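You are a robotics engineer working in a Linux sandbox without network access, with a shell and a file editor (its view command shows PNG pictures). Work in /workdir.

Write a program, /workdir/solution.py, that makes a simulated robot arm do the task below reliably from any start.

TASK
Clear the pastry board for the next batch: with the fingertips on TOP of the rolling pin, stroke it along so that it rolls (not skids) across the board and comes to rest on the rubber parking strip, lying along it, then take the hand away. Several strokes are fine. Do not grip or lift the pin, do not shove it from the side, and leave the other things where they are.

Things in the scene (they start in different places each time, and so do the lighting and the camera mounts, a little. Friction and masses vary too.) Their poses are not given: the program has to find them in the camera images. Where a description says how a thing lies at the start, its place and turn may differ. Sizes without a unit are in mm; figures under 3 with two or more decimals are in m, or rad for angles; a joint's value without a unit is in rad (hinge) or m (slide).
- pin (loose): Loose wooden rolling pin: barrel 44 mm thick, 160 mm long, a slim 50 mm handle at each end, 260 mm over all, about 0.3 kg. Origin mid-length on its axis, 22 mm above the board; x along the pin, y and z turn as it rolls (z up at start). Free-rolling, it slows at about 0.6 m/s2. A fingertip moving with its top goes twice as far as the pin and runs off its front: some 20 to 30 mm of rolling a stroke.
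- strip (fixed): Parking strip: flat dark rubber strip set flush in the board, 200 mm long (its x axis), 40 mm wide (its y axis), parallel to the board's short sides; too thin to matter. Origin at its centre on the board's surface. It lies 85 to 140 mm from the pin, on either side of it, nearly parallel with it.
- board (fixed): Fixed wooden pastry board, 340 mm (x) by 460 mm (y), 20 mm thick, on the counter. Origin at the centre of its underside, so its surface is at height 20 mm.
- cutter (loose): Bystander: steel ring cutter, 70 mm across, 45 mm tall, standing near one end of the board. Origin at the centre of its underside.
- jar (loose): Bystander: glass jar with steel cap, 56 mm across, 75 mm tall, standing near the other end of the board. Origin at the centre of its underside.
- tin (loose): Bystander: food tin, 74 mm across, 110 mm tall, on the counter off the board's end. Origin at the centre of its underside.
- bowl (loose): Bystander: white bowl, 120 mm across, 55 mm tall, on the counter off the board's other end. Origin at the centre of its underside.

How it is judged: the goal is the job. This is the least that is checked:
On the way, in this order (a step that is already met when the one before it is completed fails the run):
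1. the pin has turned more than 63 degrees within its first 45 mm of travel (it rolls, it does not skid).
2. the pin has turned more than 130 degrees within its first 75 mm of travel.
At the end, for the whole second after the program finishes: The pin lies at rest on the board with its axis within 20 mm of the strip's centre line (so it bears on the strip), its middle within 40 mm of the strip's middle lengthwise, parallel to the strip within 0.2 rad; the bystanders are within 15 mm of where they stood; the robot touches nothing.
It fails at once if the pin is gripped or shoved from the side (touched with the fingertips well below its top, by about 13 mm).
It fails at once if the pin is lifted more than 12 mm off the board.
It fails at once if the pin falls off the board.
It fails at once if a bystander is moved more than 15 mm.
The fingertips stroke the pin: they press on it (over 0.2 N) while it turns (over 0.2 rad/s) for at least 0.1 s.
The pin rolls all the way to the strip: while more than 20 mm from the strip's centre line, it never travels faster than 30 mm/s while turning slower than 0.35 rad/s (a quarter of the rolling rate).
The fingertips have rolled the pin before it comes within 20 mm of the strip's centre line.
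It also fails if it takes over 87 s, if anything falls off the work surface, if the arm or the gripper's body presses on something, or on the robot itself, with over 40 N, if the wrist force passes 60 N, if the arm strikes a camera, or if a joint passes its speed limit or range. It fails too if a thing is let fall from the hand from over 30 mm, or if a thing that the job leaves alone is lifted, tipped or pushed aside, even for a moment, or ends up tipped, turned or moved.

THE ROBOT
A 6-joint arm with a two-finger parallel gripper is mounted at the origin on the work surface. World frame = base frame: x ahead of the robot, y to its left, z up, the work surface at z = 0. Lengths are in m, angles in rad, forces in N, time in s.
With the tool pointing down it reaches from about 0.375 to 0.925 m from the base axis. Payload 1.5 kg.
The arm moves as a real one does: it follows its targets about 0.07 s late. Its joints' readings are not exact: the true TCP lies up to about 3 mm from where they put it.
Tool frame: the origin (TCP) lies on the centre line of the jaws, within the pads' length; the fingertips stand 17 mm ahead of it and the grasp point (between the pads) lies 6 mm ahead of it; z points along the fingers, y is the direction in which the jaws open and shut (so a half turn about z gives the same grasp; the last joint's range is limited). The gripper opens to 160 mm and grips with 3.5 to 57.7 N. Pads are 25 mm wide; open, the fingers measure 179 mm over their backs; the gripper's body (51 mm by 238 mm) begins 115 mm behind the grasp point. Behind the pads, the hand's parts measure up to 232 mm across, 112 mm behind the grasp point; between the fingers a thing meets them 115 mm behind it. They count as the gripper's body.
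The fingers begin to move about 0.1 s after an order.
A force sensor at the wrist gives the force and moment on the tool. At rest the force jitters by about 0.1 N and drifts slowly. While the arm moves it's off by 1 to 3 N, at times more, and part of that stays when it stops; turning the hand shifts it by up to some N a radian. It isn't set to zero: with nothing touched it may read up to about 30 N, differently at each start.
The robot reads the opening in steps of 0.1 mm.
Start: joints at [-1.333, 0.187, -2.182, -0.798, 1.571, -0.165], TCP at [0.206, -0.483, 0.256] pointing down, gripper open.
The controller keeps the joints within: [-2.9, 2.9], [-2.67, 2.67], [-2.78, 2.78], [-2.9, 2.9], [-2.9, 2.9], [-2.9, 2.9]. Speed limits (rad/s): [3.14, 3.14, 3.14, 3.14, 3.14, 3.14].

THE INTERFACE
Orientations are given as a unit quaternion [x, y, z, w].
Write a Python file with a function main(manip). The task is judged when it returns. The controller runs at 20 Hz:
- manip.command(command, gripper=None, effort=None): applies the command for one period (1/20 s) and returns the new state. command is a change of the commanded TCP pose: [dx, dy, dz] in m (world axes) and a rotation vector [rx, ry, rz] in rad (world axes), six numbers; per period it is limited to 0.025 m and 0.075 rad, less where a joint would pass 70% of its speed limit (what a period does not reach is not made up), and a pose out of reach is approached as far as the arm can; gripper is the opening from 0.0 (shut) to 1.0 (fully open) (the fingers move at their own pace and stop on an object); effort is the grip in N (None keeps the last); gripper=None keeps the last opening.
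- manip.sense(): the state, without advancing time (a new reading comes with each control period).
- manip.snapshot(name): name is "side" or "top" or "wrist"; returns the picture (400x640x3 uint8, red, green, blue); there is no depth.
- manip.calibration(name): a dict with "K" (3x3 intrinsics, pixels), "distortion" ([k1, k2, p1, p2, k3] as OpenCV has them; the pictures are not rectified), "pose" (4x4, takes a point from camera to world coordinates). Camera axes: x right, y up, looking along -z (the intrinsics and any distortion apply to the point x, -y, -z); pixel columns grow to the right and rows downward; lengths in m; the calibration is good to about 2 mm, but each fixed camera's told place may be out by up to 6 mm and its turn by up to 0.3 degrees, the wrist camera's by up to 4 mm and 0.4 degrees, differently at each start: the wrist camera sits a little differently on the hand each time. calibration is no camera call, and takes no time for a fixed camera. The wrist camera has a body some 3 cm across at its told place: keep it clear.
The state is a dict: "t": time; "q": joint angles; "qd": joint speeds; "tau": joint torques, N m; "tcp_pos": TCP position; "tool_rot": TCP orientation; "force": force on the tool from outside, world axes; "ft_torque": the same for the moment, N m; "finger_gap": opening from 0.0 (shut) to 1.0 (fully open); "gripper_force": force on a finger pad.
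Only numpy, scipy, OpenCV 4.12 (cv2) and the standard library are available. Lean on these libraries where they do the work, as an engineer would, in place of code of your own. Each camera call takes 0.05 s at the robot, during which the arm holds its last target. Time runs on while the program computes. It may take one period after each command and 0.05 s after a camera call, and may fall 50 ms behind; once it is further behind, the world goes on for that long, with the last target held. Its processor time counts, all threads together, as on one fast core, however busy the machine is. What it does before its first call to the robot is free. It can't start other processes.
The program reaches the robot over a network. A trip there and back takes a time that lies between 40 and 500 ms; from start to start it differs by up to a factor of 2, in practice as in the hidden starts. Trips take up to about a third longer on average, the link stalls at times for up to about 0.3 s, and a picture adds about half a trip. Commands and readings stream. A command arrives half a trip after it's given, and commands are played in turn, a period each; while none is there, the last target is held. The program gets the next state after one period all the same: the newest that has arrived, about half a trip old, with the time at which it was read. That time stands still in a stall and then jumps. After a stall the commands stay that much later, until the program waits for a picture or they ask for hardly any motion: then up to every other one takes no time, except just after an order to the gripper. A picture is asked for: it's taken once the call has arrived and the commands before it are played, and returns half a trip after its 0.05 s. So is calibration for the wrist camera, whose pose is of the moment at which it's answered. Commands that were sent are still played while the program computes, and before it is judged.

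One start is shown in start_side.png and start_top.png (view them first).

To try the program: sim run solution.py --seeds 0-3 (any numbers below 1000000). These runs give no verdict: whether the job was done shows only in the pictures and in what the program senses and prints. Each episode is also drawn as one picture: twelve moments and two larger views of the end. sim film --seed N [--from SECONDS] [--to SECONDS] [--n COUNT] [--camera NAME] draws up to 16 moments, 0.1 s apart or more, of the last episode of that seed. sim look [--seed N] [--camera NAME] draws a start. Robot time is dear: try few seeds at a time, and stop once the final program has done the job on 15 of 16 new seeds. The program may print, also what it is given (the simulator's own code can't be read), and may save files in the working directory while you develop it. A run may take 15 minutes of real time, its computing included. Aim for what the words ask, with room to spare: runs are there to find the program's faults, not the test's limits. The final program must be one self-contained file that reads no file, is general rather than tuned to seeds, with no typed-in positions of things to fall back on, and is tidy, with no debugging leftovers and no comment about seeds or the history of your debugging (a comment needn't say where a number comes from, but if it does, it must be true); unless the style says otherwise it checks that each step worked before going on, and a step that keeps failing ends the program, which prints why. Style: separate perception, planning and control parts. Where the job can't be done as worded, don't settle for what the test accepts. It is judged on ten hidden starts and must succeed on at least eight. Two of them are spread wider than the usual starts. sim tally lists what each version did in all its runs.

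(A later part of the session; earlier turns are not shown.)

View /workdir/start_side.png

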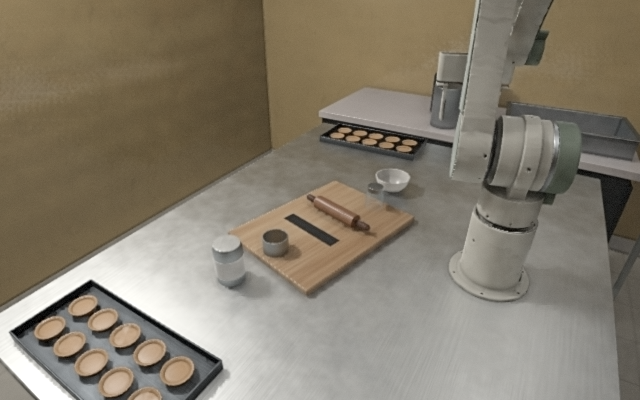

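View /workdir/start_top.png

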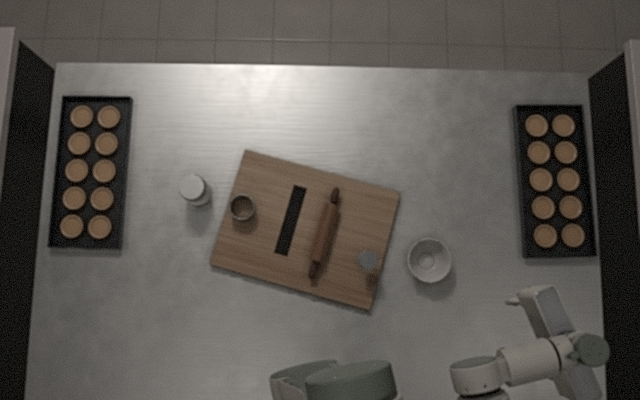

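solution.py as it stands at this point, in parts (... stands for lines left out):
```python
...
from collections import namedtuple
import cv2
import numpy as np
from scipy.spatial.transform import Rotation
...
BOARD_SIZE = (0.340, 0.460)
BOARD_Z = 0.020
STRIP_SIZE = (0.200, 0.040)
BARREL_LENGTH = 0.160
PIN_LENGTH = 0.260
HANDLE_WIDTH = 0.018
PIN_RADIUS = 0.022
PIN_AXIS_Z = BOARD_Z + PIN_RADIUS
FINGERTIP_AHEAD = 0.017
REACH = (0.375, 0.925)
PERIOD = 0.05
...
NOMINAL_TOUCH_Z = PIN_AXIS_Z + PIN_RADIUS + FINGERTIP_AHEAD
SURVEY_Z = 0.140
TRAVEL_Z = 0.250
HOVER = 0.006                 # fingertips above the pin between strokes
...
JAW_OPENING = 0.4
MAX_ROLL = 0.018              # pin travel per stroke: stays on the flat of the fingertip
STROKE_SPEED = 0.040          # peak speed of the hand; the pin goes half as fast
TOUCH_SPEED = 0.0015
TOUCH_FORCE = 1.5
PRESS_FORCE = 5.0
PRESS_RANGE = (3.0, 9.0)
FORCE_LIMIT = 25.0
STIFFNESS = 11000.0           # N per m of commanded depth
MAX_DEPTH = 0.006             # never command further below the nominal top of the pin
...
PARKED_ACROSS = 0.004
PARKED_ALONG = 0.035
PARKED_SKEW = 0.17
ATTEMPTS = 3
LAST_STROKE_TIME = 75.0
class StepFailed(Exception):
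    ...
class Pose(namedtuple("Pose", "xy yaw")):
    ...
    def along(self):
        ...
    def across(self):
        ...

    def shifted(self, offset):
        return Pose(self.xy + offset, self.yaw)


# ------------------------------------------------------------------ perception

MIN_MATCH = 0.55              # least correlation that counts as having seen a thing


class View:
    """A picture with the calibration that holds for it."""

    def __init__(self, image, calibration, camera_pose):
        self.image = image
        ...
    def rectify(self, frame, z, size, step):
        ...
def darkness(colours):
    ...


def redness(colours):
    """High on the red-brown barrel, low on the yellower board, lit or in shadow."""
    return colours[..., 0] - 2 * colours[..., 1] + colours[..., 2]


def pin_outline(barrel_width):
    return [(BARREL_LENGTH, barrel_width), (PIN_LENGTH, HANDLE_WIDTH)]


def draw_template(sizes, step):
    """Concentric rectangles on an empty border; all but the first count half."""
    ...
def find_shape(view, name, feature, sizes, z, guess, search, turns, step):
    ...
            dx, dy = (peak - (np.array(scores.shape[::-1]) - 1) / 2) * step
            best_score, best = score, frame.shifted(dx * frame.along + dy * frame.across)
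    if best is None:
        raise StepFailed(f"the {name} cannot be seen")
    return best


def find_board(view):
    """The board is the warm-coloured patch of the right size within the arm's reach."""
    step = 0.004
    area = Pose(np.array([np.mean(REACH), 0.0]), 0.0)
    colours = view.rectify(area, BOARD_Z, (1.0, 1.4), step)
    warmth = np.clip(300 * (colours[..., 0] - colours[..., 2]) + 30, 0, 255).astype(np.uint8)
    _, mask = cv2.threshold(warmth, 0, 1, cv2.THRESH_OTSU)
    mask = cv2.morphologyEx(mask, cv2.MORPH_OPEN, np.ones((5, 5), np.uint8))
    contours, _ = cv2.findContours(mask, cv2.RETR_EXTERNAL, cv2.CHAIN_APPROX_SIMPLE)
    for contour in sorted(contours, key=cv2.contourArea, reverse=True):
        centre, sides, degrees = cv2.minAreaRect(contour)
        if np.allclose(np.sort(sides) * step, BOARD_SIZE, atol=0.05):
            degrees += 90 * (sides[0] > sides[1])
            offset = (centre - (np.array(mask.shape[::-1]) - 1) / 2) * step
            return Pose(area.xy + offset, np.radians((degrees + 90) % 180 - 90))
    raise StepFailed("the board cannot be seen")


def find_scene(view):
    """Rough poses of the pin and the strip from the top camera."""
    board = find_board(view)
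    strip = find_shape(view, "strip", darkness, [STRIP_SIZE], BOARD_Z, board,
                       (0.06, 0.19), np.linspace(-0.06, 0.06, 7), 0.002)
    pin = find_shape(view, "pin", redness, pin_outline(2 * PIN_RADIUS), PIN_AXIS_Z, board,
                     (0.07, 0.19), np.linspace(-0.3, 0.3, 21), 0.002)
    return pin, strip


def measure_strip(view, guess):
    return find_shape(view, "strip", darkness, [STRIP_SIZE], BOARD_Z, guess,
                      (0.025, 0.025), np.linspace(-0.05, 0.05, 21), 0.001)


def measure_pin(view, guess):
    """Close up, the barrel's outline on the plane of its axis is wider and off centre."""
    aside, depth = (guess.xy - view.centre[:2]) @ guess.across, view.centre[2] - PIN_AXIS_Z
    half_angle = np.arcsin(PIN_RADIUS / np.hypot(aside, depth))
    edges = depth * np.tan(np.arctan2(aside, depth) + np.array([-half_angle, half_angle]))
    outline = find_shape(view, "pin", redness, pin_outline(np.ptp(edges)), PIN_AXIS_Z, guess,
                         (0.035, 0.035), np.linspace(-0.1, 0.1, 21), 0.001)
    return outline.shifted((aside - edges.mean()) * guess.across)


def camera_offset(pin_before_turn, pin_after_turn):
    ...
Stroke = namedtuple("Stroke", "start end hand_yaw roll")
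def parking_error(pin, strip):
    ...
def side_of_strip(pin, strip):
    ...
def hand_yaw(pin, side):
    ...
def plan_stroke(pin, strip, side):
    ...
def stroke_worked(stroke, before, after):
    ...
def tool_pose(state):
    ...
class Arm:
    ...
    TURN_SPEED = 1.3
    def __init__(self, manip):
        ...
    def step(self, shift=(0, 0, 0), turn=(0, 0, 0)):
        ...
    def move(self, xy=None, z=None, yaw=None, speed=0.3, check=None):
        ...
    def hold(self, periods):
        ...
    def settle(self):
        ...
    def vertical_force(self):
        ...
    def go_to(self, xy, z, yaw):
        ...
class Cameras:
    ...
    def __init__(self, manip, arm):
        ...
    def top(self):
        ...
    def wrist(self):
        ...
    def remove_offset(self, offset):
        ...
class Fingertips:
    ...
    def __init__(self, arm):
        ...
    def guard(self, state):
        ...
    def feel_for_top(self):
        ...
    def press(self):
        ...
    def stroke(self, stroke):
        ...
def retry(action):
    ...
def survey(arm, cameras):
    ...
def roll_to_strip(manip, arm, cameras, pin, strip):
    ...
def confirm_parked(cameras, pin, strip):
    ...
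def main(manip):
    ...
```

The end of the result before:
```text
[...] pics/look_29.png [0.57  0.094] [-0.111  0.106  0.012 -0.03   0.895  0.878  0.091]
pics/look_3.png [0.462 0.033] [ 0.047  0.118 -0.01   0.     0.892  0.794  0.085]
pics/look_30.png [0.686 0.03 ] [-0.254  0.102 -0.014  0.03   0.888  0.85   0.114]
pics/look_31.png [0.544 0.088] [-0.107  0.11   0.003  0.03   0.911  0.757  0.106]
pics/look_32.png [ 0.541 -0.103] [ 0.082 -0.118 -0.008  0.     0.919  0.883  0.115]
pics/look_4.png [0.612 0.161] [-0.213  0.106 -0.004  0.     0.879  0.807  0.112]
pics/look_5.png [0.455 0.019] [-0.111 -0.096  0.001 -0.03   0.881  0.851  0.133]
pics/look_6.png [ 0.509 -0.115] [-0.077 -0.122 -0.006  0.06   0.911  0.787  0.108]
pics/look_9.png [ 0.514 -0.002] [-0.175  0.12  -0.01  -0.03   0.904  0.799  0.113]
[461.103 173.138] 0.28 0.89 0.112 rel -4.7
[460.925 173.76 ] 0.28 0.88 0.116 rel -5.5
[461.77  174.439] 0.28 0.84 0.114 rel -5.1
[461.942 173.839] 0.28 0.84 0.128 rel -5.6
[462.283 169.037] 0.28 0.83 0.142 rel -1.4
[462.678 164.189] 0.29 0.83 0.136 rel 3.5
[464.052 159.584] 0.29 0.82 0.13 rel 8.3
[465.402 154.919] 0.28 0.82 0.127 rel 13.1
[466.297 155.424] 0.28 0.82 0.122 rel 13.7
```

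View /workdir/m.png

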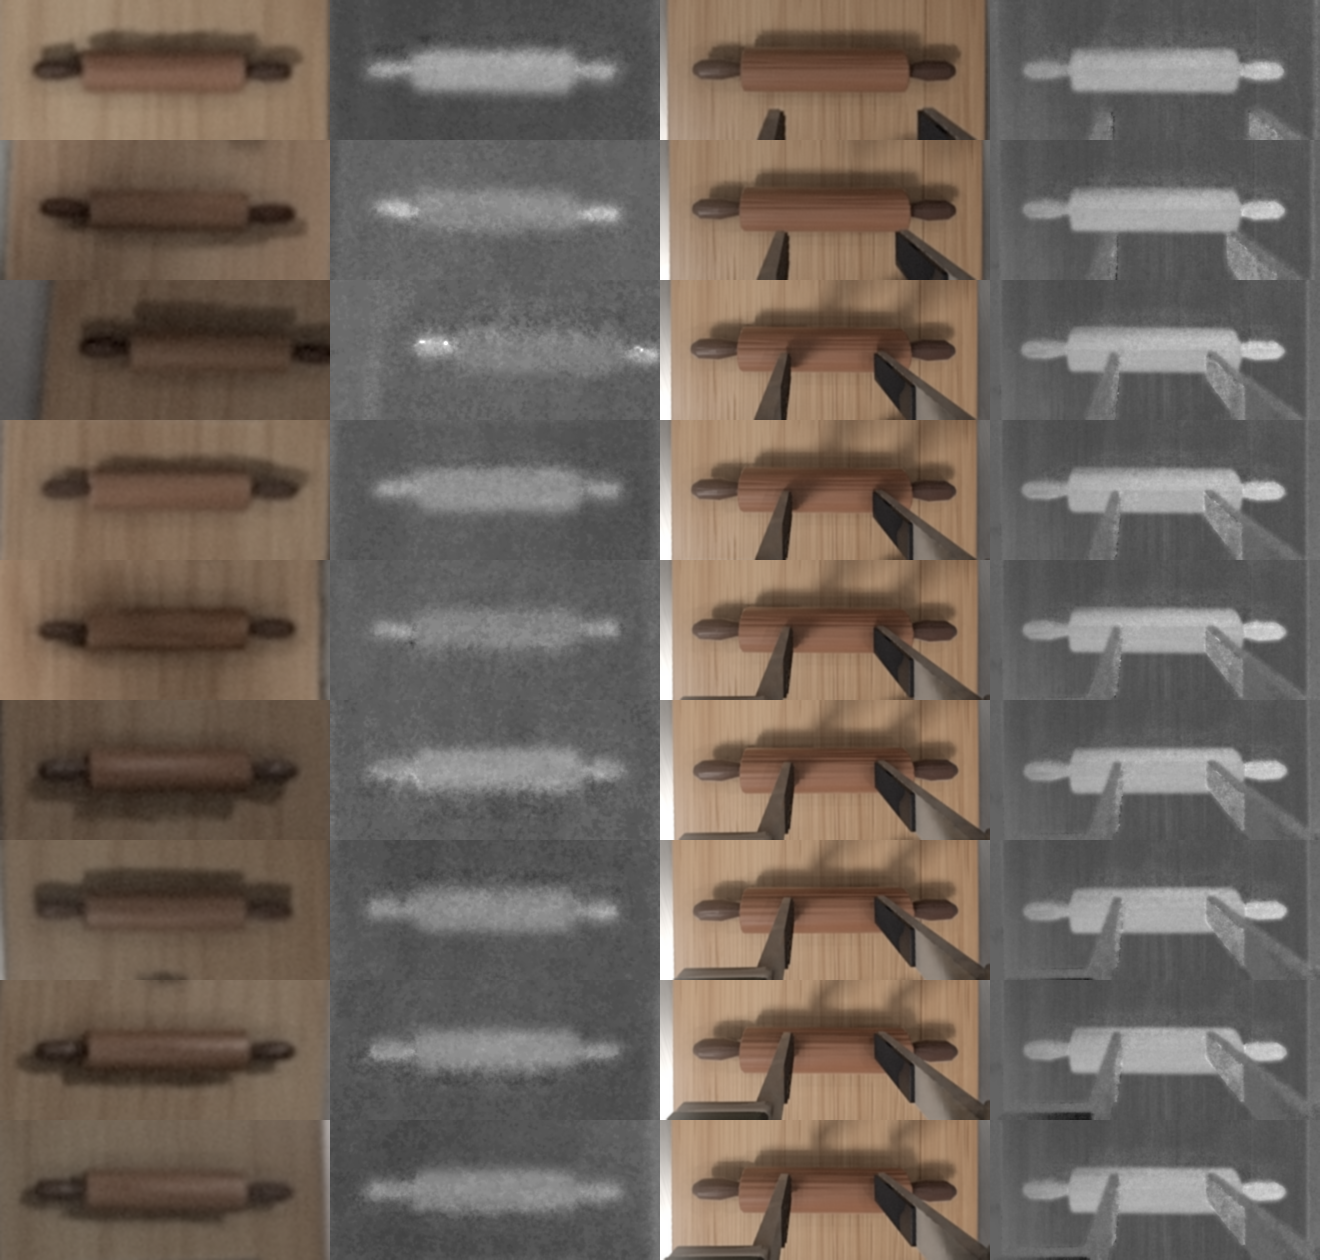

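```bash
cd /workdir; python3 - <<'E'
s=open('solution.py').read()
a=s.index('def pin_outline');b=s.index('def find_board')
s=s[:a]+'''def draw_rectangle(size, extent, step):
    """A filled rectangle centred on a canvas that leaves a border round `extent`."""
    x, y = (np.abs(np.arange(n) - (n - 1) / 2)
            for n in np.rint(np.add(extent, 2 * BORDER) / step).astype(int))
    return np.outer(np.clip((size[1] / step + 1) / 2 - y, 0, 1),
                    np.clip((size[0] / step + 1) / 2 - x, 0, 1)).astype(np.float32)


def strip_shape(step):
    return Shape("strip", darkness, BOARD_Z, step, [draw_rectangle(STRIP_SIZE, STRIP_SIZE, step)])


def pin_shape(step, width=2 * PIN_RADIUS):
    """Two templates, as the barrel may be as red as the handles or hardly redder than the board."""
    extent = (PIN_LENGTH, width)
    barrel = draw_rectangle((BARREL_LENGTH, width), extent, step)
    handles = draw_rectangle((PIN_LENGTH, HANDLE_WIDTH), extent, step) * (1 - barrel)
    return Shape("pin", redness, PIN_AXIS_Z, step, [barrel + handles, 0.3 * barrel + handles])


def find_shape(view, shape, guess, search, turns):
    """Best match of the shape within `search` (along, across) and `turns` of `guess`."""
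    patch_size = shape.step * np.array(shape.templates[0].shape[::-1]) + 2 * np.asarray(search)
    best_score, best = MIN_MATCH, None
    for turn in turns:
        frame = Pose(guess.xy, guess.yaw + turn)
        patch = shape.feature(view.rectify(frame, shape.z, patch_size, shape.step))
        for template in shape.templates:
            scores = cv2.matchTemplate(patch, template, cv2.TM_CCOEFF_NORMED)
            _, score, _, peak = cv2.minMaxLoc(scores)
            if score > best_score:
                dx, dy = (peak - (np.array(scores.shape[::-1]) - 1) / 2) * shape.step
                best_score, best = score, frame.shifted(dx * frame.along + dy * frame.across)
    if best is None:
        raise StepFailed(f"the {shape.name} cannot be seen")
    return best


'''+s[b:]
a=s.index('    strip = find_shape');b=s.index('def measure_pin')
s=s[:a]+'''    strip = find_shape(view, strip_shape(0.002), board, (0.06, 0.19), np.linspace(-0.06, 0.06, 7))
    pin = find_shape(view, pin_shape(0.002), board, (0.05, 0.19), np.linspace(-0.3, 0.3, 21))
    return pin, strip


def measure_strip(view, guess):
    return find_shape(view, strip_shape(0.001), guess, (0.03, 0.03), np.linspace(-0.05, 0.05, 21))


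'''+s[b:]
a=s.index('    outline = find_shape');b=s.index('    return outline')
s=s[:a]+'''    outline = find_shape(view, pin_shape(0.001, np.ptp(edges)), guess, (0.035, 0.035),
                         np.linspace(-0.1, 0.1, 21))
'''+s[b:]
s=s.replace('''MIN_MATCH = 0.55              # least correlation that counts as having seen a thing
''','''MIN_MATCH = 0.45              # least correlation that counts as having seen a thing
BORDER = 0.012                # width of bare board round a template

Shape = namedtuple("Shape", "name feature z step templates")
''')
open('solution.py','w').write(s)
E
python3 v.py
cat > mk.sh <<'E'
cat solution.py > dbg.py; cat >> dbg.py <<'F'

_main=main
def main(m):
    import pickle,time
    log=[];pics=[];sc=[]
    class W:
        def __getattr__(s,k): return getattr(m,k)
        def command(s,c,**k):
            r=m.command(c,**k);log.append((c,r));return r
    global find_shape
    fs=find_shape
    def find_shape(v,sh,g,*a):
        r=None
        try:
            r=fs(v,sh,g,*a);return r
        finally: pics.append((sh.name,dict(v.__dict__),tuple(g),r and tuple(r),m.sense()))
    try:_main(W())
    finally:
        n='d/r_%d.pkl'%int(time.time()*1000);print(n);pickle.dump((log,pics),open(n,'wb'))
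F
E
sh mk.sh; sim run dbg.py --seeds 8-9
```

```text
pics/look_1.png [0.453 0.177] [ 0.266  0.122 -0.004  0.     0.892  0.908  0.143]
pics/look_10.png [ 0.494 -0.059] [ 0.169 -0.108 -0.014 -0.03   0.858  0.8    0.131]
pics/look_11.png [ 0.6   -0.125] [ 0.167 -0.122 -0.013 -0.06   0.901  0.799  0.122]
pics/look_12.png [0.531 0.045] [-0.16   0.094 -0.    -0.03   0.908  0.897  0.128]
pics/look_13.png [ 0.509 -0.176] [-0.257 -0.116  0.012  0.     0.862  0.855  0.125]
pics/look_14.png [0.611 0.188] [-0.185  0.098 -0.012  0.     0.902  0.893  0.131]
pics/look_15.png [0.605 0.171] [-0.111  0.108 -0.016  0.03   0.912  0.893  0.149]
pics/look_16.png [0.641 0.009] [ 0.23  -0.112 -0.003 -0.06   0.904  0.887  0.159]
pics/look_17.png [ 0.596 -0.087] [-0.234 -0.092 -0.001  0.03   0.918  0.895  0.181]
pics/look_18.png [0.62  0.045] [-0.087  0.096  0.011  0.02   0.898  0.906  0.154]
pics/look_19.png [ 0.696 -0.129] [-0.093 -0.12   0.01   0.     0.904  0.861  0.145]
pics/look_2.png [0.676 0.029] [-0.233  0.114  0.008 -0.03   0.908  0.875  0.161]
pics/look_20.png [ 0.648 -0.046] [-0.219 -0.122 -0.01   0.03   0.906  0.908  0.131]
pics/look_21.png [ 0.44  -0.035] [-0.249 -0.104 -0.002  0.     0.908  0.869  0.154]
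pics/look_22.png [ 0.525 -0.125] [ 0.018 -0.102  0.008 -0.03   0.849  0.899  0.131]
pics/look_23.png [0.519 0.025] [-0.261 -0.116  0.007  0.03   0.902  0.893  0.16 ]
pics/look_24.png [ 0.556 -0.224] [ 0.103 -0.122 -0.007 -0.06   0.904  0.903  0.183]
pics/look_25.png [0.693 0.091] [-0.231  0.122 -0.    -0.03   0.911  0.877  0.161]
pics/look_26.png [ 0.575 -0.011] [ 0.015  0.104 -0.004 -0.03   0.861  0.86   0.166]
pics/look_27.png [ 0.612 -0.013] [-0.04   0.112 -0.001  0.06   0.907  0.829  0.178]
pics/look_28.png [ 0.549 -0.245] [ 0.109 -0.12  -0.001 -0.01   0.909  0.857  0.144]
pics/look_29.png [0.57  0.094] [-0.111  0.106  0.012 -0.03   0.895  0.9    0.164]
pics/look_3.png [0.46  0.033] [ 0.047  0.118 -0.012  0.     0.892  0.863  0.134]
pics/look_30.png [0.686 0.03 ] [-0.254  0.102 -0.014  0.03   0.888  0.878  0.158]
pics/look_31.png [0.544 0.088] [-0.107  0.11   0.003  0.03   0.911  0.828  0.144]
pics/look_32.png [ 0.541 -0.103] [ 0.082 -0.118 -0.008  0.     0.919  0.912  0.157]
pics/look_4.png [0.61  0.161] [-0.213  0.106 -0.006  0.     0.879  0.883  0.158]
pics/look_5.png [0.455 0.019] [-0.111 -0.096  0.001 -0.03   0.881  0.88   0.136]
pics/look_6.png [ 0.509 -0.115] [-0.077 -0.122 -0.006  0.06   0.911  0.851  0.136]
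pics/look_9.png [ 0.514 -0.002] [-0.175  0.12  -0.01  -0.03   0.904  0.874  0.119]
[461.103 173.138] 0.28 0.92 0.168 rel -4.7
[460.925 173.76 ] 0.28 0.91 0.161 rel -5.5
[461.085 173.202] 0.29 0.88 0.173 rel -6.1
[461.945 173.853] 0.28 0.88 0.179 rel -5.6
[462.285 169.05 ] 0.28 0.87 0.176 rel -1.3
[462.68  164.202] 0.29 0.88 0.18 rel 3.5
[464.977 159.862] 0.28 0.87 0.191 rel 8.2
[466.358 155.204] 0.29 0.87 0.196 rel 13.1
[466.299 155.437] 0.28 0.86 0.18 rel 13.7
seed 8: ran (53.66 s, 0.87 s of it while the program computed)
  peaks (forces smoothed over 0.04 s; joint_speed as a share of its limit): {'wrist_N': 9.09, 'joint_speed': 0.41}
  printed:
    Stroke at 5.7 N: rolled 16.7 mm of 15.9 mm planned.
    Stroke at 3.6 N: rolled 15.7 mm of 15.7 mm planned.
    Stroke at 4.0 N: rolled 15.7 mm of 15.7 mm planned.
    Stroke at 4.8 N: rolled 16.7 mm of 15.8 mm planned.
    Stroke at 4.2 N: rolled 16.5 mm of 15.4 mm planned.
    Stroke at 4.7 N: rolled 16.2 mm of 14.9 mm planned.
    Stroke at 5.2 N: rolled 13.6 mm of 13.6 mm planned.
    Pin parked: -2 mm across the strip, -9 mm along it, skew -0.02 rad.
    d/r_1799215068048.pkl
seed 9: ran (51.13 s, 0.96 s of it while the program computed)
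  peaks (forces smoothed over 0.04 s; joint_speed as a share of its limit): {'wrist_N': 11.43, 'joint_speed': 0.41}
  printed:
    Stroke at 5.1 N: rolled 17.6 mm of 17.5 mm planned.
    Stroke at 3.5 N: rolled 18.6 mm of 17.5 mm planned.
    Stroke at 3.5 N: rolled 17.5 mm of 17.3 mm planned.
    Stroke at 4.0 N: rolled 18.4 mm of 17.3 mm planned.
    Stroke at 4.9 N: rolled 17.3 mm of 16.9 mm planned.
    Stroke at 4.9 N: rolled 17.2 mm of 16.7 mm planned.
    Stroke at 5.5 N: rolled 17.0 mm of 16.3 mm planned.
    Pin parked: 1 mm across the strip, -6 mm along it, skew -0.05 rad.
    d/r_1799215065409.pkl
seed 8 drawn, picture: /workdir/pics/film_4_8.png
seed 9 drawn, picture: /workdir/pics/film_4_9.png
2 run
```

View /workdir/pics/film_4_9.png

```bash
cd /workdir; cat > a.py <<'E'
import solution as S,pickle,sys,cv2,numpy as np
np.set_printoptions(precision=3,suppress=True,linewidth=150)
out=[]
for fn in sys.argv[1:]:
    log,pics=pickle.load(open(fn,'rb'));T=[]
    for n,d,g,r,s in pics[2:]:
        v=S.View.__new__(S.View);v.__dict__=d;p=S.Pose(*(r or g));print(n,round(s['t'],1),p.xy*1e3,round(p.yaw,3),s['q'][5].round(2))
        im=np.clip(np.exp(v.rectify(p,.042 if n=='pin' else .02,(.3,.11),.001))*1.3-10,0,255)[...,::-1].astype('u1').copy()
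        for y in(32,77):cv2.line(im,(130,y),(170,y),(0,255,0))
        T.append(im)
    T+=[T[0]*0]*18;out+=[np.hstack(T[i:i+6]) for i in (0,6)]
    pl=np.full((300,1800,3),255,'u1');t=np.array([l[1]['t'] for l in log]);F=np.array([l[1]['force'] for l in log]);z=np.array([l[1]['tcp_pos'][2] for l in log])
    F-=F[np.argmax(z<.086)];x=t/t[-1]*1800
    for k in(0,5,10):cv2.line(pl,(0,220-k*15),(1800,220-k*15),(200,200,200))
    for y,c in((F[:,0],(0,0,255)),(F[:,1],(0,160,0)),(F[:,2],(255,0,0)),((z-.081)*1e3,(0,0,0))):cv2.polylines(pl,[np.c_[x,220-y*15].astype('i4')],False,c)
    out.append(pl)
cv2.imwrite('m.png',np.vstack(out))
E
python3 a.py d/r_*
```

View /workdir/m.png

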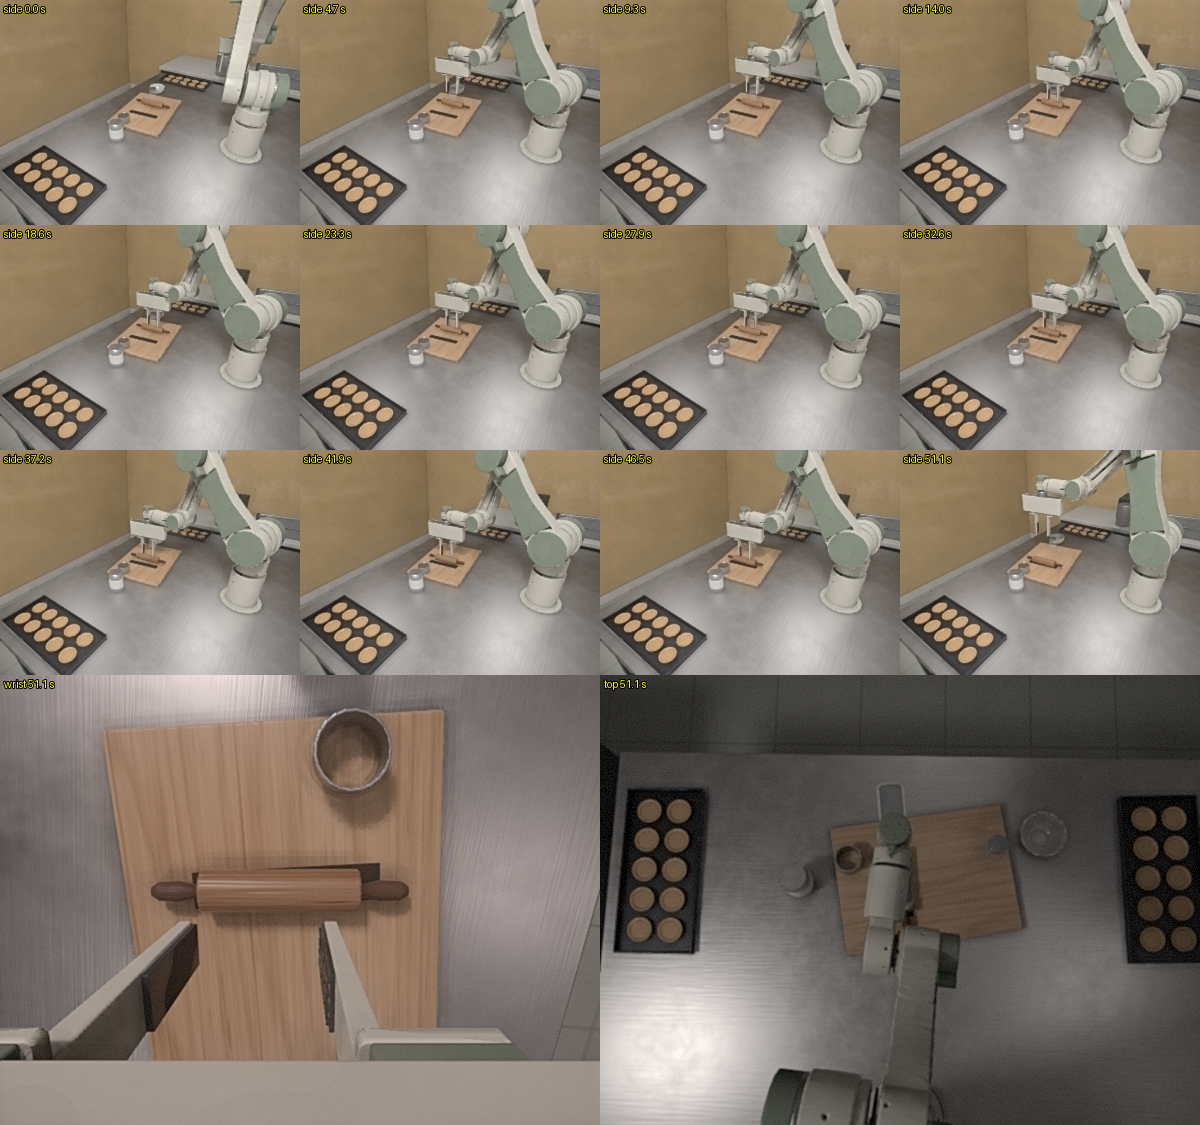

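```text
pin 4.7 [ 609.075 -108.469] 0.122 1.16
pin 9.4 [ 612.801 -105.995] 0.122 -1.98
pin 10.0 [ 611.018 -107.812] 0.122 -1.98
strip 11.5 [604.639  15.76 ] 0.177 -1.89
pin 20.9 [609.914 -90.659] 0.122 -1.97
pin 25.5 [607.647 -72.246] 0.122 -1.94
pin 30.1 [605.515 -54.923] 0.122 -1.91
pin 34.7 [603.262 -36.627] 0.122 -1.88
pin 39.2 [602.149 -19.398] 0.122 -1.86
pin 43.8 [600.053  -2.372] 0.122 -1.83
pin 48.2 [598.977  14.554] 0.122 -1.8
pin 49.7 [598.88   15.341] 0.122 -1.8
pin 6.7 [495.261 -48.303] 0.155 1.14
pin 11.5 [493.438 -49.599] 0.155 -2.0
pin 12.2 [494.366 -49.033] 0.155 -2.0
strip 13.8 [490.426  63.436] 0.18 -1.88
pin 23.3 [492.839 -32.745] 0.155 -1.95
pin 28.0 [490.428 -17.283] 0.155 -1.92
pin 32.6 [489.003  -1.653] 0.155 -1.89
pin 37.1 [486.434  14.824] 0.155 -1.86
pin 41.7 [483.889  31.149] 0.155 -1.82
pin 46.3 [481.385  47.207] 0.155 -1.79
pin 50.7 [480.282  60.774] 0.155 -1.76
pin 52.2 [481.458  59.719] 0.155 -1.76
```

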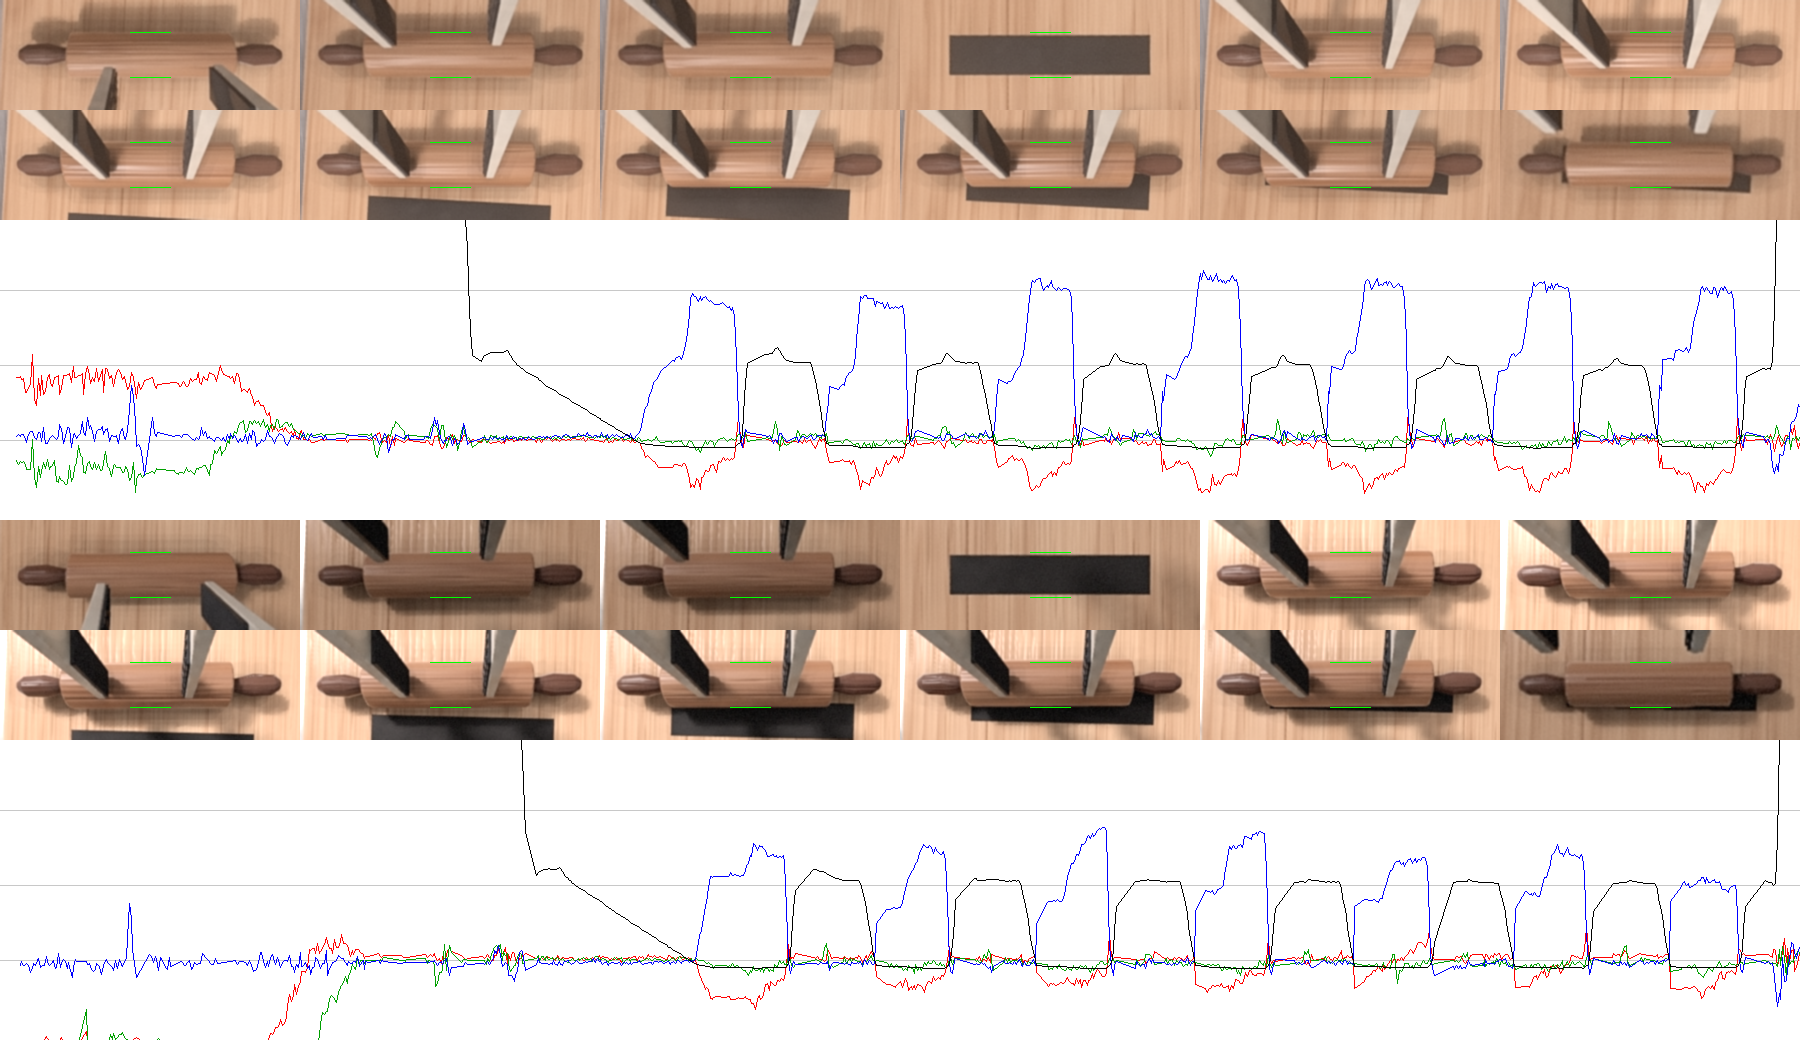

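```bash
cd /workdir; sim run solution.py --seeds 100-105
```

```text
seed 100: ran (57.46 s, 0.87 s of it while the program computed)
  peaks (forces smoothed over 0.04 s; joint_speed as a share of its limit): {'wrist_N': 6.48, 'joint_speed': 0.41}
  printed:
    Stroke at 5.7 N: rolled 17.6 mm of 17.5 mm planned.
    Stroke at 3.4 N: rolled 17.6 mm of 17.5 mm planned.
    Stroke at 4.0 N: rolled 17.6 mm of 17.5 mm planned.
    Stroke at 4.1 N: rolled 16.7 mm of 17.4 mm planned.
    Stroke at 4.6 N: rolled 19.7 mm of 17.7 mm planned.
    Stroke at 4.9 N: rolled 16.2 mm of 16.7 mm planned.
    Stroke at 4.6 N: rolled 16.6 mm of 17.2 mm planned.
    Pin parked: -0 mm across the strip, -14 mm along it, skew -0.02 rad.
seed 101: ran (58.73 s, 0.93 s of it while the program computed)
  peaks (forces smoothed over 0.04 s; joint_speed as a share of its limit): {'wrist_N': 9.07, 'joint_speed': 0.41}
  printed:
    Stroke at 5.9 N: rolled 17.9 mm of 18.0 mm planned.
    Stroke at 5.3 N: rolled 17.9 mm of 18.0 mm planned.
    Stroke at 3.2 N: rolled 17.9 mm of 18.0 mm planned.
    Stroke at 4.5 N: rolled 18.9 mm of 18.0 mm planned.
    Stroke at 4.8 N: rolled 17.9 mm of 18.0 mm planned.
    Stroke at 5.2 N: rolled 18.8 mm of 18.0 mm planned.
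    Stroke at 4.6 N: rolled 17.9 mm of 18.0 mm planned.
    Pin parked: 0 mm across the strip, -3 mm along it, skew 0.01 rad.
seed 102: ran (57.21 s, 0.91 s of it while the program computed)
  peaks (forces smoothed over 0.04 s; joint_speed as a share of its limit): {'wrist_N': 10.69, 'joint_speed': 0.41}
  printed:
    Stroke at 4.9 N: rolled 18.2 mm of 16.9 mm planned.
    Stroke at 5.7 N: rolled 17.1 mm of 16.7 mm planned.
    Stroke at 5.6 N: rolled 17.1 mm of 16.6 mm planned.
    Stroke at 3.6 N: rolled 16.0 mm of 16.5 mm planned.
    Stroke at 4.4 N: rolled 18.1 mm of 16.6 mm planned.
    Stroke at 4.6 N: rolled 15.7 mm of 15.9 mm planned.
    Stroke at 4.9 N: rolled 16.8 mm of 16.0 mm planned.
    Pin parked: -0 mm across the strip, -3 mm along it, skew -0.02 rad.
seed 103: ran (50.68 s, 0.77 s of it while the program computed)
  peaks (forces smoothed over 0.04 s; joint_speed as a share of its limit): {'wrist_N': 11.11, 'joint_speed': 0.41}
  printed:
    Stroke at 6.4 N: rolled 18.7 mm of 17.7 mm planned.
    Stroke at 5.1 N: rolled 18.6 mm of 17.5 mm planned.
    Stroke at 3.8 N: rolled 17.5 mm of 17.2 mm planned.
    Stroke at 4.3 N: rolled 19.4 mm of 17.1 mm planned.
    Stroke at 4.6 N: rolled 15.8 mm of 16.0 mm planned.
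    Stroke at 5.0 N: rolled 16.9 mm of 16.2 mm planned.
    Pin parked: -1 mm across the strip, -4 mm along it, skew 0.03 rad.
seed 104: ran (54.73 s, 0.88 s of it while the program computed)
  peaks (forces smoothed over 0.04 s; joint_speed as a share of its limit): {'wrist_N': 6.44, 'joint_speed': 0.41}
  printed:
    Stroke at 4.9 N: rolled 16.9 mm of 15.9 mm planned.
    Stroke at 5.6 N: rolled 15.7 mm of 15.7 mm planned.
    Stroke at 5.7 N: rolled 15.7 mm of 15.7 mm planned.
    Stroke at 3.2 N: rolled 15.8 mm of 15.8 mm planned.
    Stroke at 4.2 N: rolled 16.7 mm of 15.8 mm planned.
    Stroke at 4.3 N: rolled 14.5 mm of 15.3 mm planned.
    Stroke at 4.9 N: rolled 15.9 mm of 16.2 mm planned.
    Pin parked: -0 mm across the strip, -2 mm along it, skew 0.01 rad.
seed 105: ran (55.43 s, 0.88 s of it while the program computed)
  peaks (forces smoothed over 0.04 s; joint_speed as a share of its limit): {'wrist_N': 9.78, 'joint_speed': 0.41}
  printed:
    Stroke at 5.7 N: rolled 16.8 mm of 16.0 mm planned.
    Stroke at 5.2 N: rolled 15.8 mm of 15.9 mm planned.
    Stroke at 3.3 N: rolled 16.8 mm of 16.0 mm planned.
    Stroke at 4.0 N: rolled 15.7 mm of 15.8 mm planned.
    Stroke at 4.7 N: rolled 16.8 mm of 15.8 mm planned.
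    Stroke at 4.9 N: rolled 15.5 mm of 15.4 mm planned.
    Stroke at 5.1 N: rolled 15.6 mm of 15.3 mm planned.
    Pin parked: -0 mm across the strip, 9 mm along it, skew 0.03 rad.
seed 100 drawn, picture: /workdir/pics/film_10_100.png
seed 101 drawn, picture: /workdir/pics/film_10_101.png
seed 102 drawn, picture: /workdir/pics/film_10_102.png
seed 103 drawn, picture: /workdir/pics/film_10_103.png
seed 104 drawn, picture: /workdir/pics/film_10_104.png
seed 105 drawn, picture: /workdir/pics/film_10_105.png
6 run
```

```bash
cd /workdir; sim tally; ls pics | grep film; ls pics/film_*_106.png 2>/dev/null || { sim run solution.py --seeds 106-110 > r1.txt; cat r1.txt; }
```

```text
version 1, p0.py: 1 runs, on seeds 1; peak wrist force 0 N, highest fall 0 mm, largest shift of a thing to be left alone 0 mm
version 2, p1.py: 1 runs, on seeds 1; peak wrist force 11 N, highest fall 0 mm, largest shift of a thing to be left alone 0 mm
version 3, dbg.py: 2 runs, on seeds 8-9; peak wrist force 11 N, highest fall 0 mm, largest shift of a thing to be left alone 0 mm
version 4, solution.py as it stands: 6 runs, on seeds 100-105; peak wrist force 11 N, highest fall 0 mm, largest shift of a thing to be left alone 0 mm
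film_10_100.png
film_10_101.png
film_10_102.png
film_10_103.png
film_10_104.png
film_10_105.png
film_2_1.png
film_4_8.png
film_4_9.png
seed 106: ran (56.5 s, 0.92 s of it while the program computed)
  peaks (forces smoothed over 0.04 s; joint_speed as a share of its limit): {'wrist_N': 7.35, 'joint_speed': 0.41}
  printed:
    Stroke at 4.2 N: rolled 17.2 mm of 16.8 mm planned.
    Stroke at 3.0 N: rolled 17.2 mm of 16.7 mm planned.
    Stroke at 3.8 N: rolled 17.2 mm of 16.6 mm planned.
    Stroke at 4.4 N: rolled 17.3 mm of 16.4 mm planned.
    Stroke at 4.9 N: rolled 15.9 mm of 16.2 mm planned.
    Stroke at 4.8 N: rolled 17.0 mm of 16.3 mm planned.
    Stroke at 5.0 N: rolled 15.8 mm of 15.7 mm planned.
    Pin parked: 0 mm across the strip, -20 mm along it, skew -0.04 rad.
seed 107: ran (48.14 s, 0.8 s of it while the program computed)
  peaks (forces smoothed over 0.04 s; joint_speed as a share of its limit): {'wrist_N': 7.19, 'joint_speed': 0.41}
  printed:
    Stroke at 5.2 N: rolled 16.8 mm of 16.0 mm planned.
    Stroke at 5.3 N: rolled 15.7 mm of 15.8 mm planned.
    Stroke at 3.8 N: rolled 14.7 mm of 15.9 mm planned.
    Stroke at 3.9 N: rolled 16.9 mm of 16.3 mm planned.
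    Stroke at 4.5 N: rolled 14.7 mm of 15.9 mm planned.
    Stroke at 4.6 N: rolled 17.4 mm of 17.1 mm planned.
    Pin parked: -0 mm across the strip, 4 mm along it, skew -0.03 rad.
seed 108: ran (46.77 s, 0.79 s of it while the program computed)
  peaks (forces smoothed over 0.04 s; joint_speed as a share of its limit): {'wrist_N': 9.42, 'joint_speed': 0.41}
  printed:
    Stroke at 6.0 N: rolled 17.2 mm of 16.7 mm planned.
    Stroke at 3.4 N: rolled 17.1 mm of 16.6 mm planned.
    Stroke at 4.5 N: rolled 16.1 mm of 16.5 mm planned.
    Stroke at 4.6 N: rolled 17.1 mm of 16.6 mm planned.
    Stroke at 5.0 N: rolled 17.0 mm of 16.4 mm planned.
    Stroke at 5.0 N: rolled 15.7 mm of 15.8 mm planned.
    Pin parked: 1 mm across the strip, 4 mm along it, skew 0.01 rad.
seed 109: ran (47.73 s, 0.78 s of it while the program computed)
  peaks (forces smoothed over 0.04 s; joint_speed as a share of its limit): {'wrist_N': 6.37, 'joint_speed': 0.41}
  printed:
    Stroke at 5.9 N: rolled 15.6 mm of 15.7 mm planned.
    Stroke at 4.1 N: rolled 15.8 mm of 15.7 mm planned.
    Stroke at 4.1 N: rolled 15.7 mm of 15.7 mm planned.
    Stroke at 4.7 N: rolled 17.7 mm of 15.8 mm planned.
    Stroke at 5.0 N: rolled 14.2 mm of 14.8 mm planned.
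    Stroke at 5.0 N: rolled 15.5 mm of 15.5 mm planned.
    Pin parked: -1 mm across the strip, -9 mm along it, skew 0.00 rad.
seed 110: ran (52.36 s, 0.86 s of it while the program computed)
  peaks (forces smoothed over 0.04 s; joint_speed as a share of its limit): {'wrist_N': 12.07, 'joint_speed': 0.41}
  printed:
    Stroke at 5.5 N: rolled 17.5 mm of 17.3 mm planned.
    Stroke at 5.3 N: rolled 17.5 mm of 17.3 mm planned.
    Stroke at 3.5 N: rolled 17.5 mm of 17.3 mm planned.
    Stroke at 4.1 N: rolled 18.5 mm of 17.2 mm planned.
    Stroke at 4.5 N: rolled 17.2 mm of 16.9 mm planned.
    Stroke at 4.6 N: rolled 17.2 mm of 16.7 mm planned.
    Stroke at 4.5 N: rolled 16.9 mm of 16.2 mm planned.
    Pin parked: -0 mm across the strip, 4 mm along it, skew -0.03 rad.
seed 106 drawn, picture: /workdir/pics/film_15_106.png
seed 107 drawn, picture: /workdir/pics/film_15_107.png
seed 108 drawn, picture: /workdir/pics/film_15_108.png
seed 109 drawn, picture: /workdir/pics/film_15_109.png
seed 110 drawn, picture: /workdir/pics/film_15_110.png
5 run
```

```bash
cd /workdir; sim run solution.py --seeds 111-115 | tee r2.txt; sim tally; python3 -c "
import cv2,glob,numpy as np
I=[cv2.resize(cv2.imread(glob.glob(f'pics/film_*_{s}.png')[0])[675:,:600],(480,360)) for s in range(100,116)]
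cv2.imwrite('m.png',np.vstack([np.hstack(I[i:i+4]) for i in range(0,16,4)]))"
```

View /workdir/m.png

```text
seed 111: ran (50.45 s, 0.82 s of it while the program computed)
  peaks (forces smoothed over 0.04 s; joint_speed as a share of its limit): {'wrist_N': 7.17, 'joint_speed': 0.42}
  printed:
    Stroke at 5.6 N: rolled 15.8 mm of 16.0 mm planned.
    Stroke at 3.6 N: rolled 15.8 mm of 16.1 mm planned.
    Stroke at 4.9 N: rolled 17.9 mm of 16.1 mm planned.
    Stroke at 4.8 N: rolled 14.6 mm of 15.7 mm planned.
    Stroke at 4.5 N: rolled 18.8 mm of 16.0 mm planned.
    Stroke at 5.4 N: rolled 13.1 mm of 14.6 mm planned.
    Stroke at 4.9 N: rolled 16.9 mm of 16.1 mm planned.
    Pin parked: 1 mm across the strip, -15 mm along it, skew 0.02 rad.
seed 112: ran (47.97 s, 0.83 s of it while the program computed)
  peaks (forces smoothed over 0.04 s; joint_speed as a share of its limit): {'wrist_N': 6.5, 'joint_speed': 0.41}
  printed:
    Stroke at 4.8 N: rolled 17.8 mm of 17.9 mm planned.
    Stroke at 3.4 N: rolled 17.9 mm of 17.9 mm planned.
    Stroke at 3.9 N: rolled 17.9 mm of 18.0 mm planned.
    Stroke at 4.3 N: rolled 18.9 mm of 18.0 mm planned.
    Stroke at 4.4 N: rolled 17.7 mm of 17.7 mm planned.
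    Stroke at 4.6 N: rolled 17.8 mm of 17.8 mm planned.
    Pin parked: 0 mm across the strip, -9 mm along it, skew 0.04 rad.
seed 113: ran (54.73 s, 0.87 s of it while the program computed)
  peaks (forces smoothed over 0.04 s; joint_speed as a share of its limit): {'wrist_N': 9.61, 'joint_speed': 0.41}
  printed:
    Stroke at 6.9 N: rolled 17.1 mm of 16.7 mm planned.
    Stroke at 4.4 N: rolled 16.1 mm of 16.7 mm planned.
    Stroke at 4.7 N: rolled 17.2 mm of 16.8 mm planned.
    Stroke at 4.3 N: rolled 16.1 mm of 16.7 mm planned.
    Stroke at 5.0 N: rolled 18.2 mm of 16.9 mm planned.
    Stroke at 5.1 N: rolled 15.9 mm of 16.2 mm planned.
    Stroke at 5.3 N: rolled 16.1 mm of 16.6 mm planned.
    Pin parked: -1 mm across the strip, 11 mm along it, skew 0.00 rad.
seed 114: ran (50.63 s, 0.79 s of it while the program computed)
  peaks (forces smoothed over 0.04 s; joint_speed as a share of its limit): {'wrist_N': 8.75, 'joint_speed': 0.41}
  printed:
    Stroke at 5.7 N: rolled 17.7 mm of 17.8 mm planned.
    Stroke at 3.9 N: rolled 18.7 mm of 17.8 mm planned.
    Stroke at 3.9 N: rolled 17.6 mm of 17.7 mm planned.
    Stroke at 3.9 N: rolled 18.7 mm of 17.7 mm planned.
    Stroke at 4.5 N: rolled 18.5 mm of 17.4 mm planned.
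    Stroke at 4.9 N: rolled 17.2 mm of 16.8 mm planned.
    Stroke at 5.0 N: rolled 16.0 mm of 16.4 mm planned.
    Pin parked: -0 mm across the strip, 16 mm along it, skew -0.06 rad.
seed 115: ran (49.98 s, 0.82 s of it while the program computed)
  peaks (forces smoothed over 0.04 s; joint_speed as a share of its limit): {'wrist_N': 7.04, 'joint_speed': 0.41}
  printed:
    Stroke at 5.1 N: rolled 17.5 mm of 17.6 mm planned.
    Stroke at 3.6 N: rolled 17.5 mm of 17.6 mm planned.
    Stroke at 3.7 N: rolled 16.5 mm of 17.6 mm planned.
    Stroke at 4.7 N: rolled 17.7 mm of 17.9 mm planned.
    Stroke at 4.9 N: rolled 17.8 mm of 18.0 mm planned.
    Stroke at 4.6 N: rolled 17.8 mm of 18.0 mm planned.
    Pin parked: -1 mm across the strip, -7 mm along it, skew -0.03 rad.
seed 111 drawn, picture: /workdir/pics/film_20_111.png
seed 112 drawn, picture: /workdir/pics/film_20_112.png
seed 113 drawn, picture: /workdir/pics/film_20_113.png
seed 114 drawn, picture: /workdir/pics/film_20_114.png
seed 115 drawn, picture: /workdir/pics/film_20_115.png
5 run
version 1, p0.py: 1 runs, on seeds 1; peak wrist force 0 N, highest fall 0 mm, largest shift of a thing to be left alone 0 mm
version 2, p1.py: 1 runs, on seeds 1; peak wrist force 11 N, highest fall 0 mm, largest shift of a thing to be left alone 0 mm
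version 3, dbg.py: 2 runs, on seeds 8-9; peak wrist force 11 N, highest fall 0 mm, largest shift of a thing to be left alone 0 mm
version 4, solution.py as it stands: 16 runs, on seeds 100-115; peak wrist force 12 N, highest fall 0 mm, largest shift of a thing to be left alone 0 mm
```

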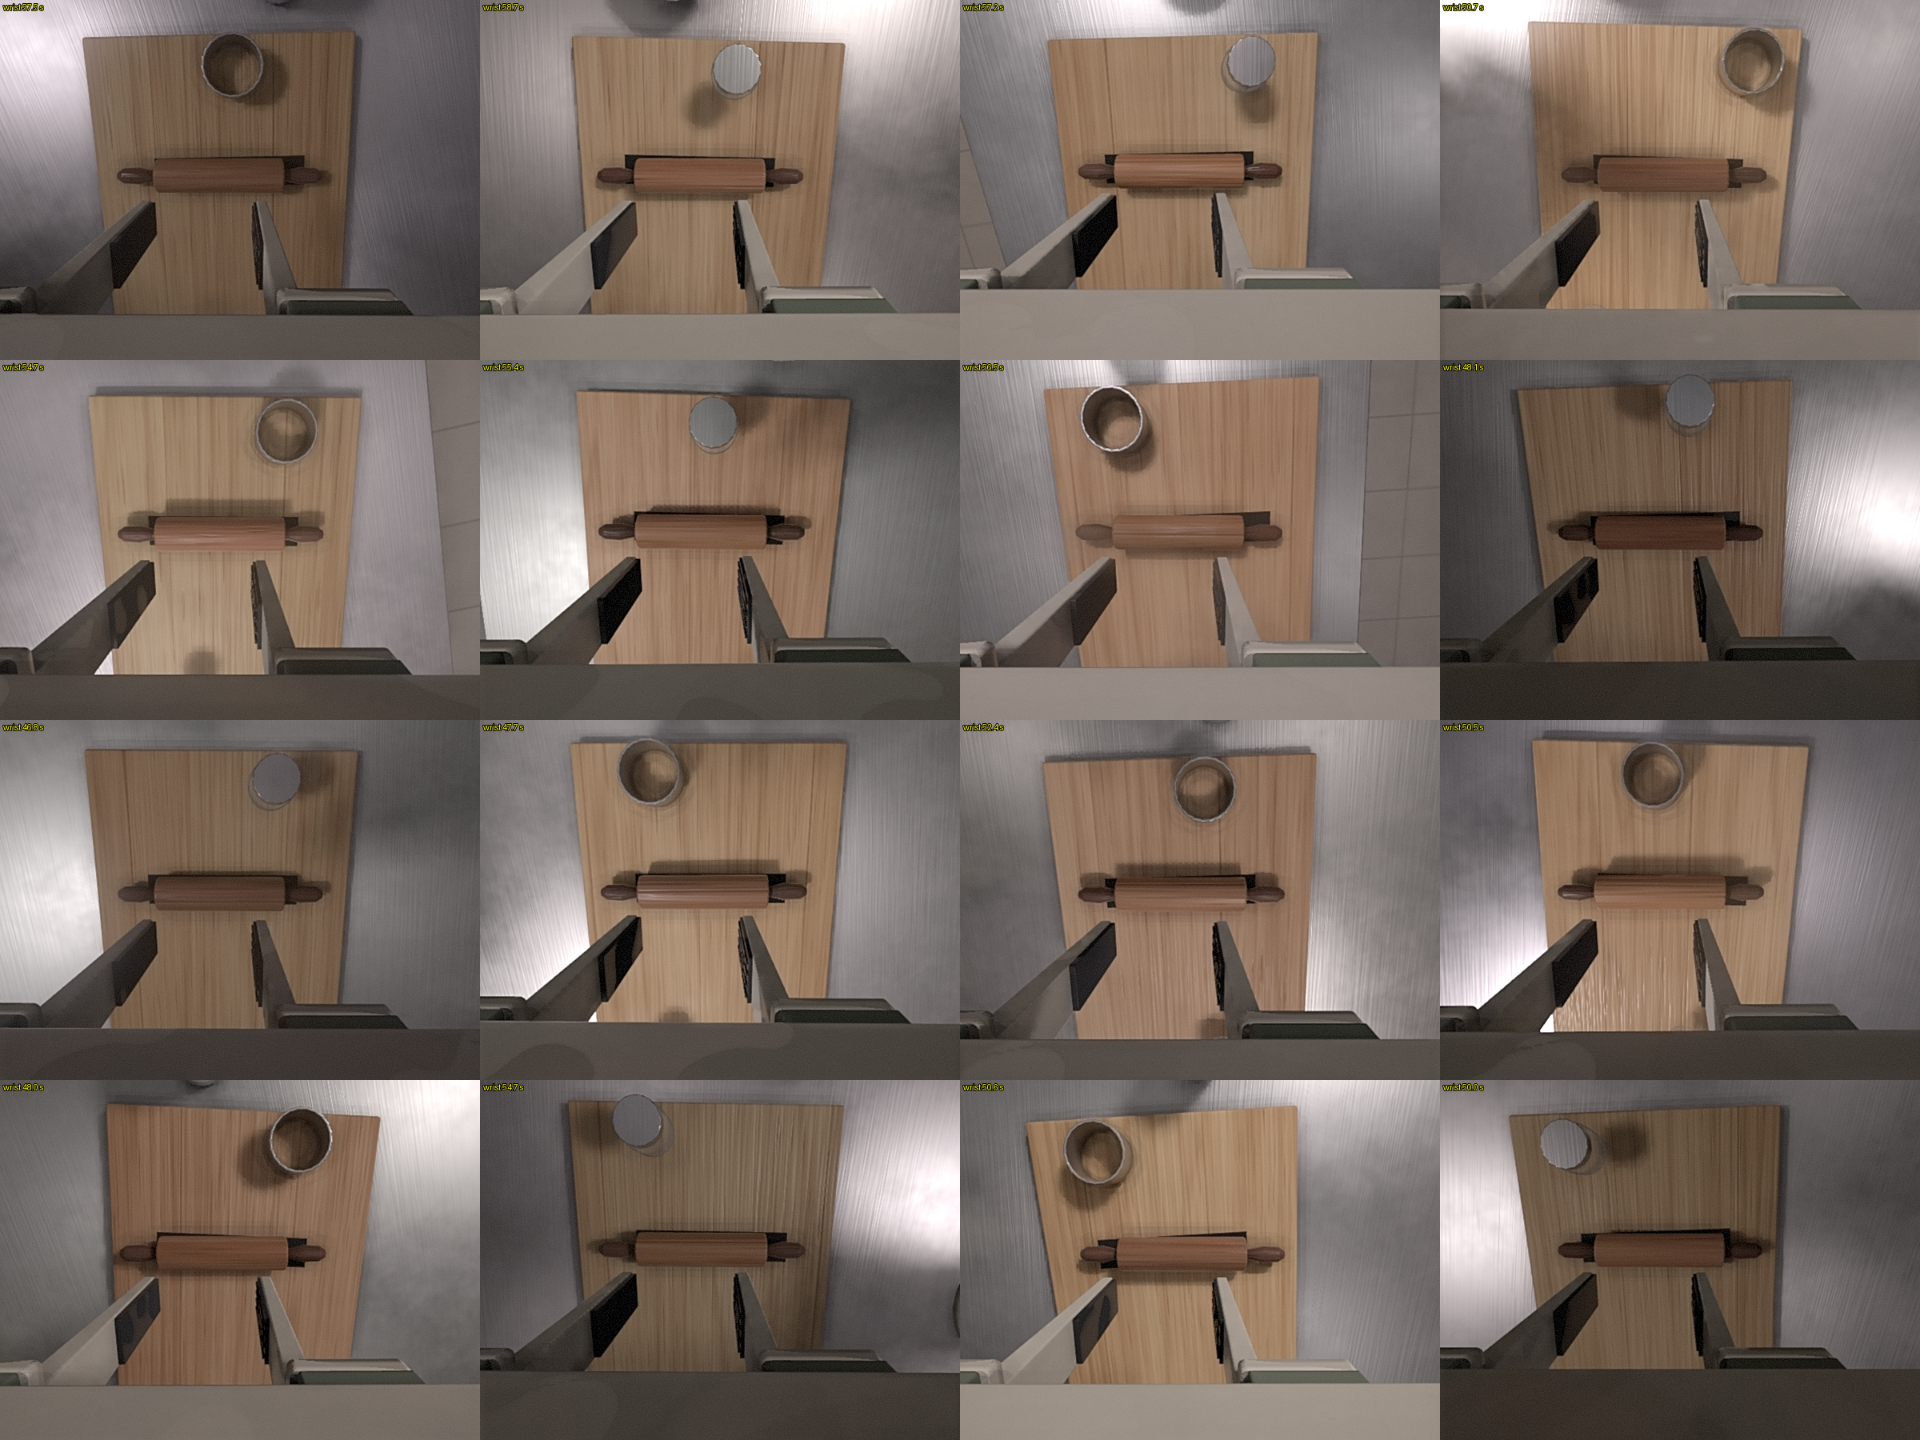

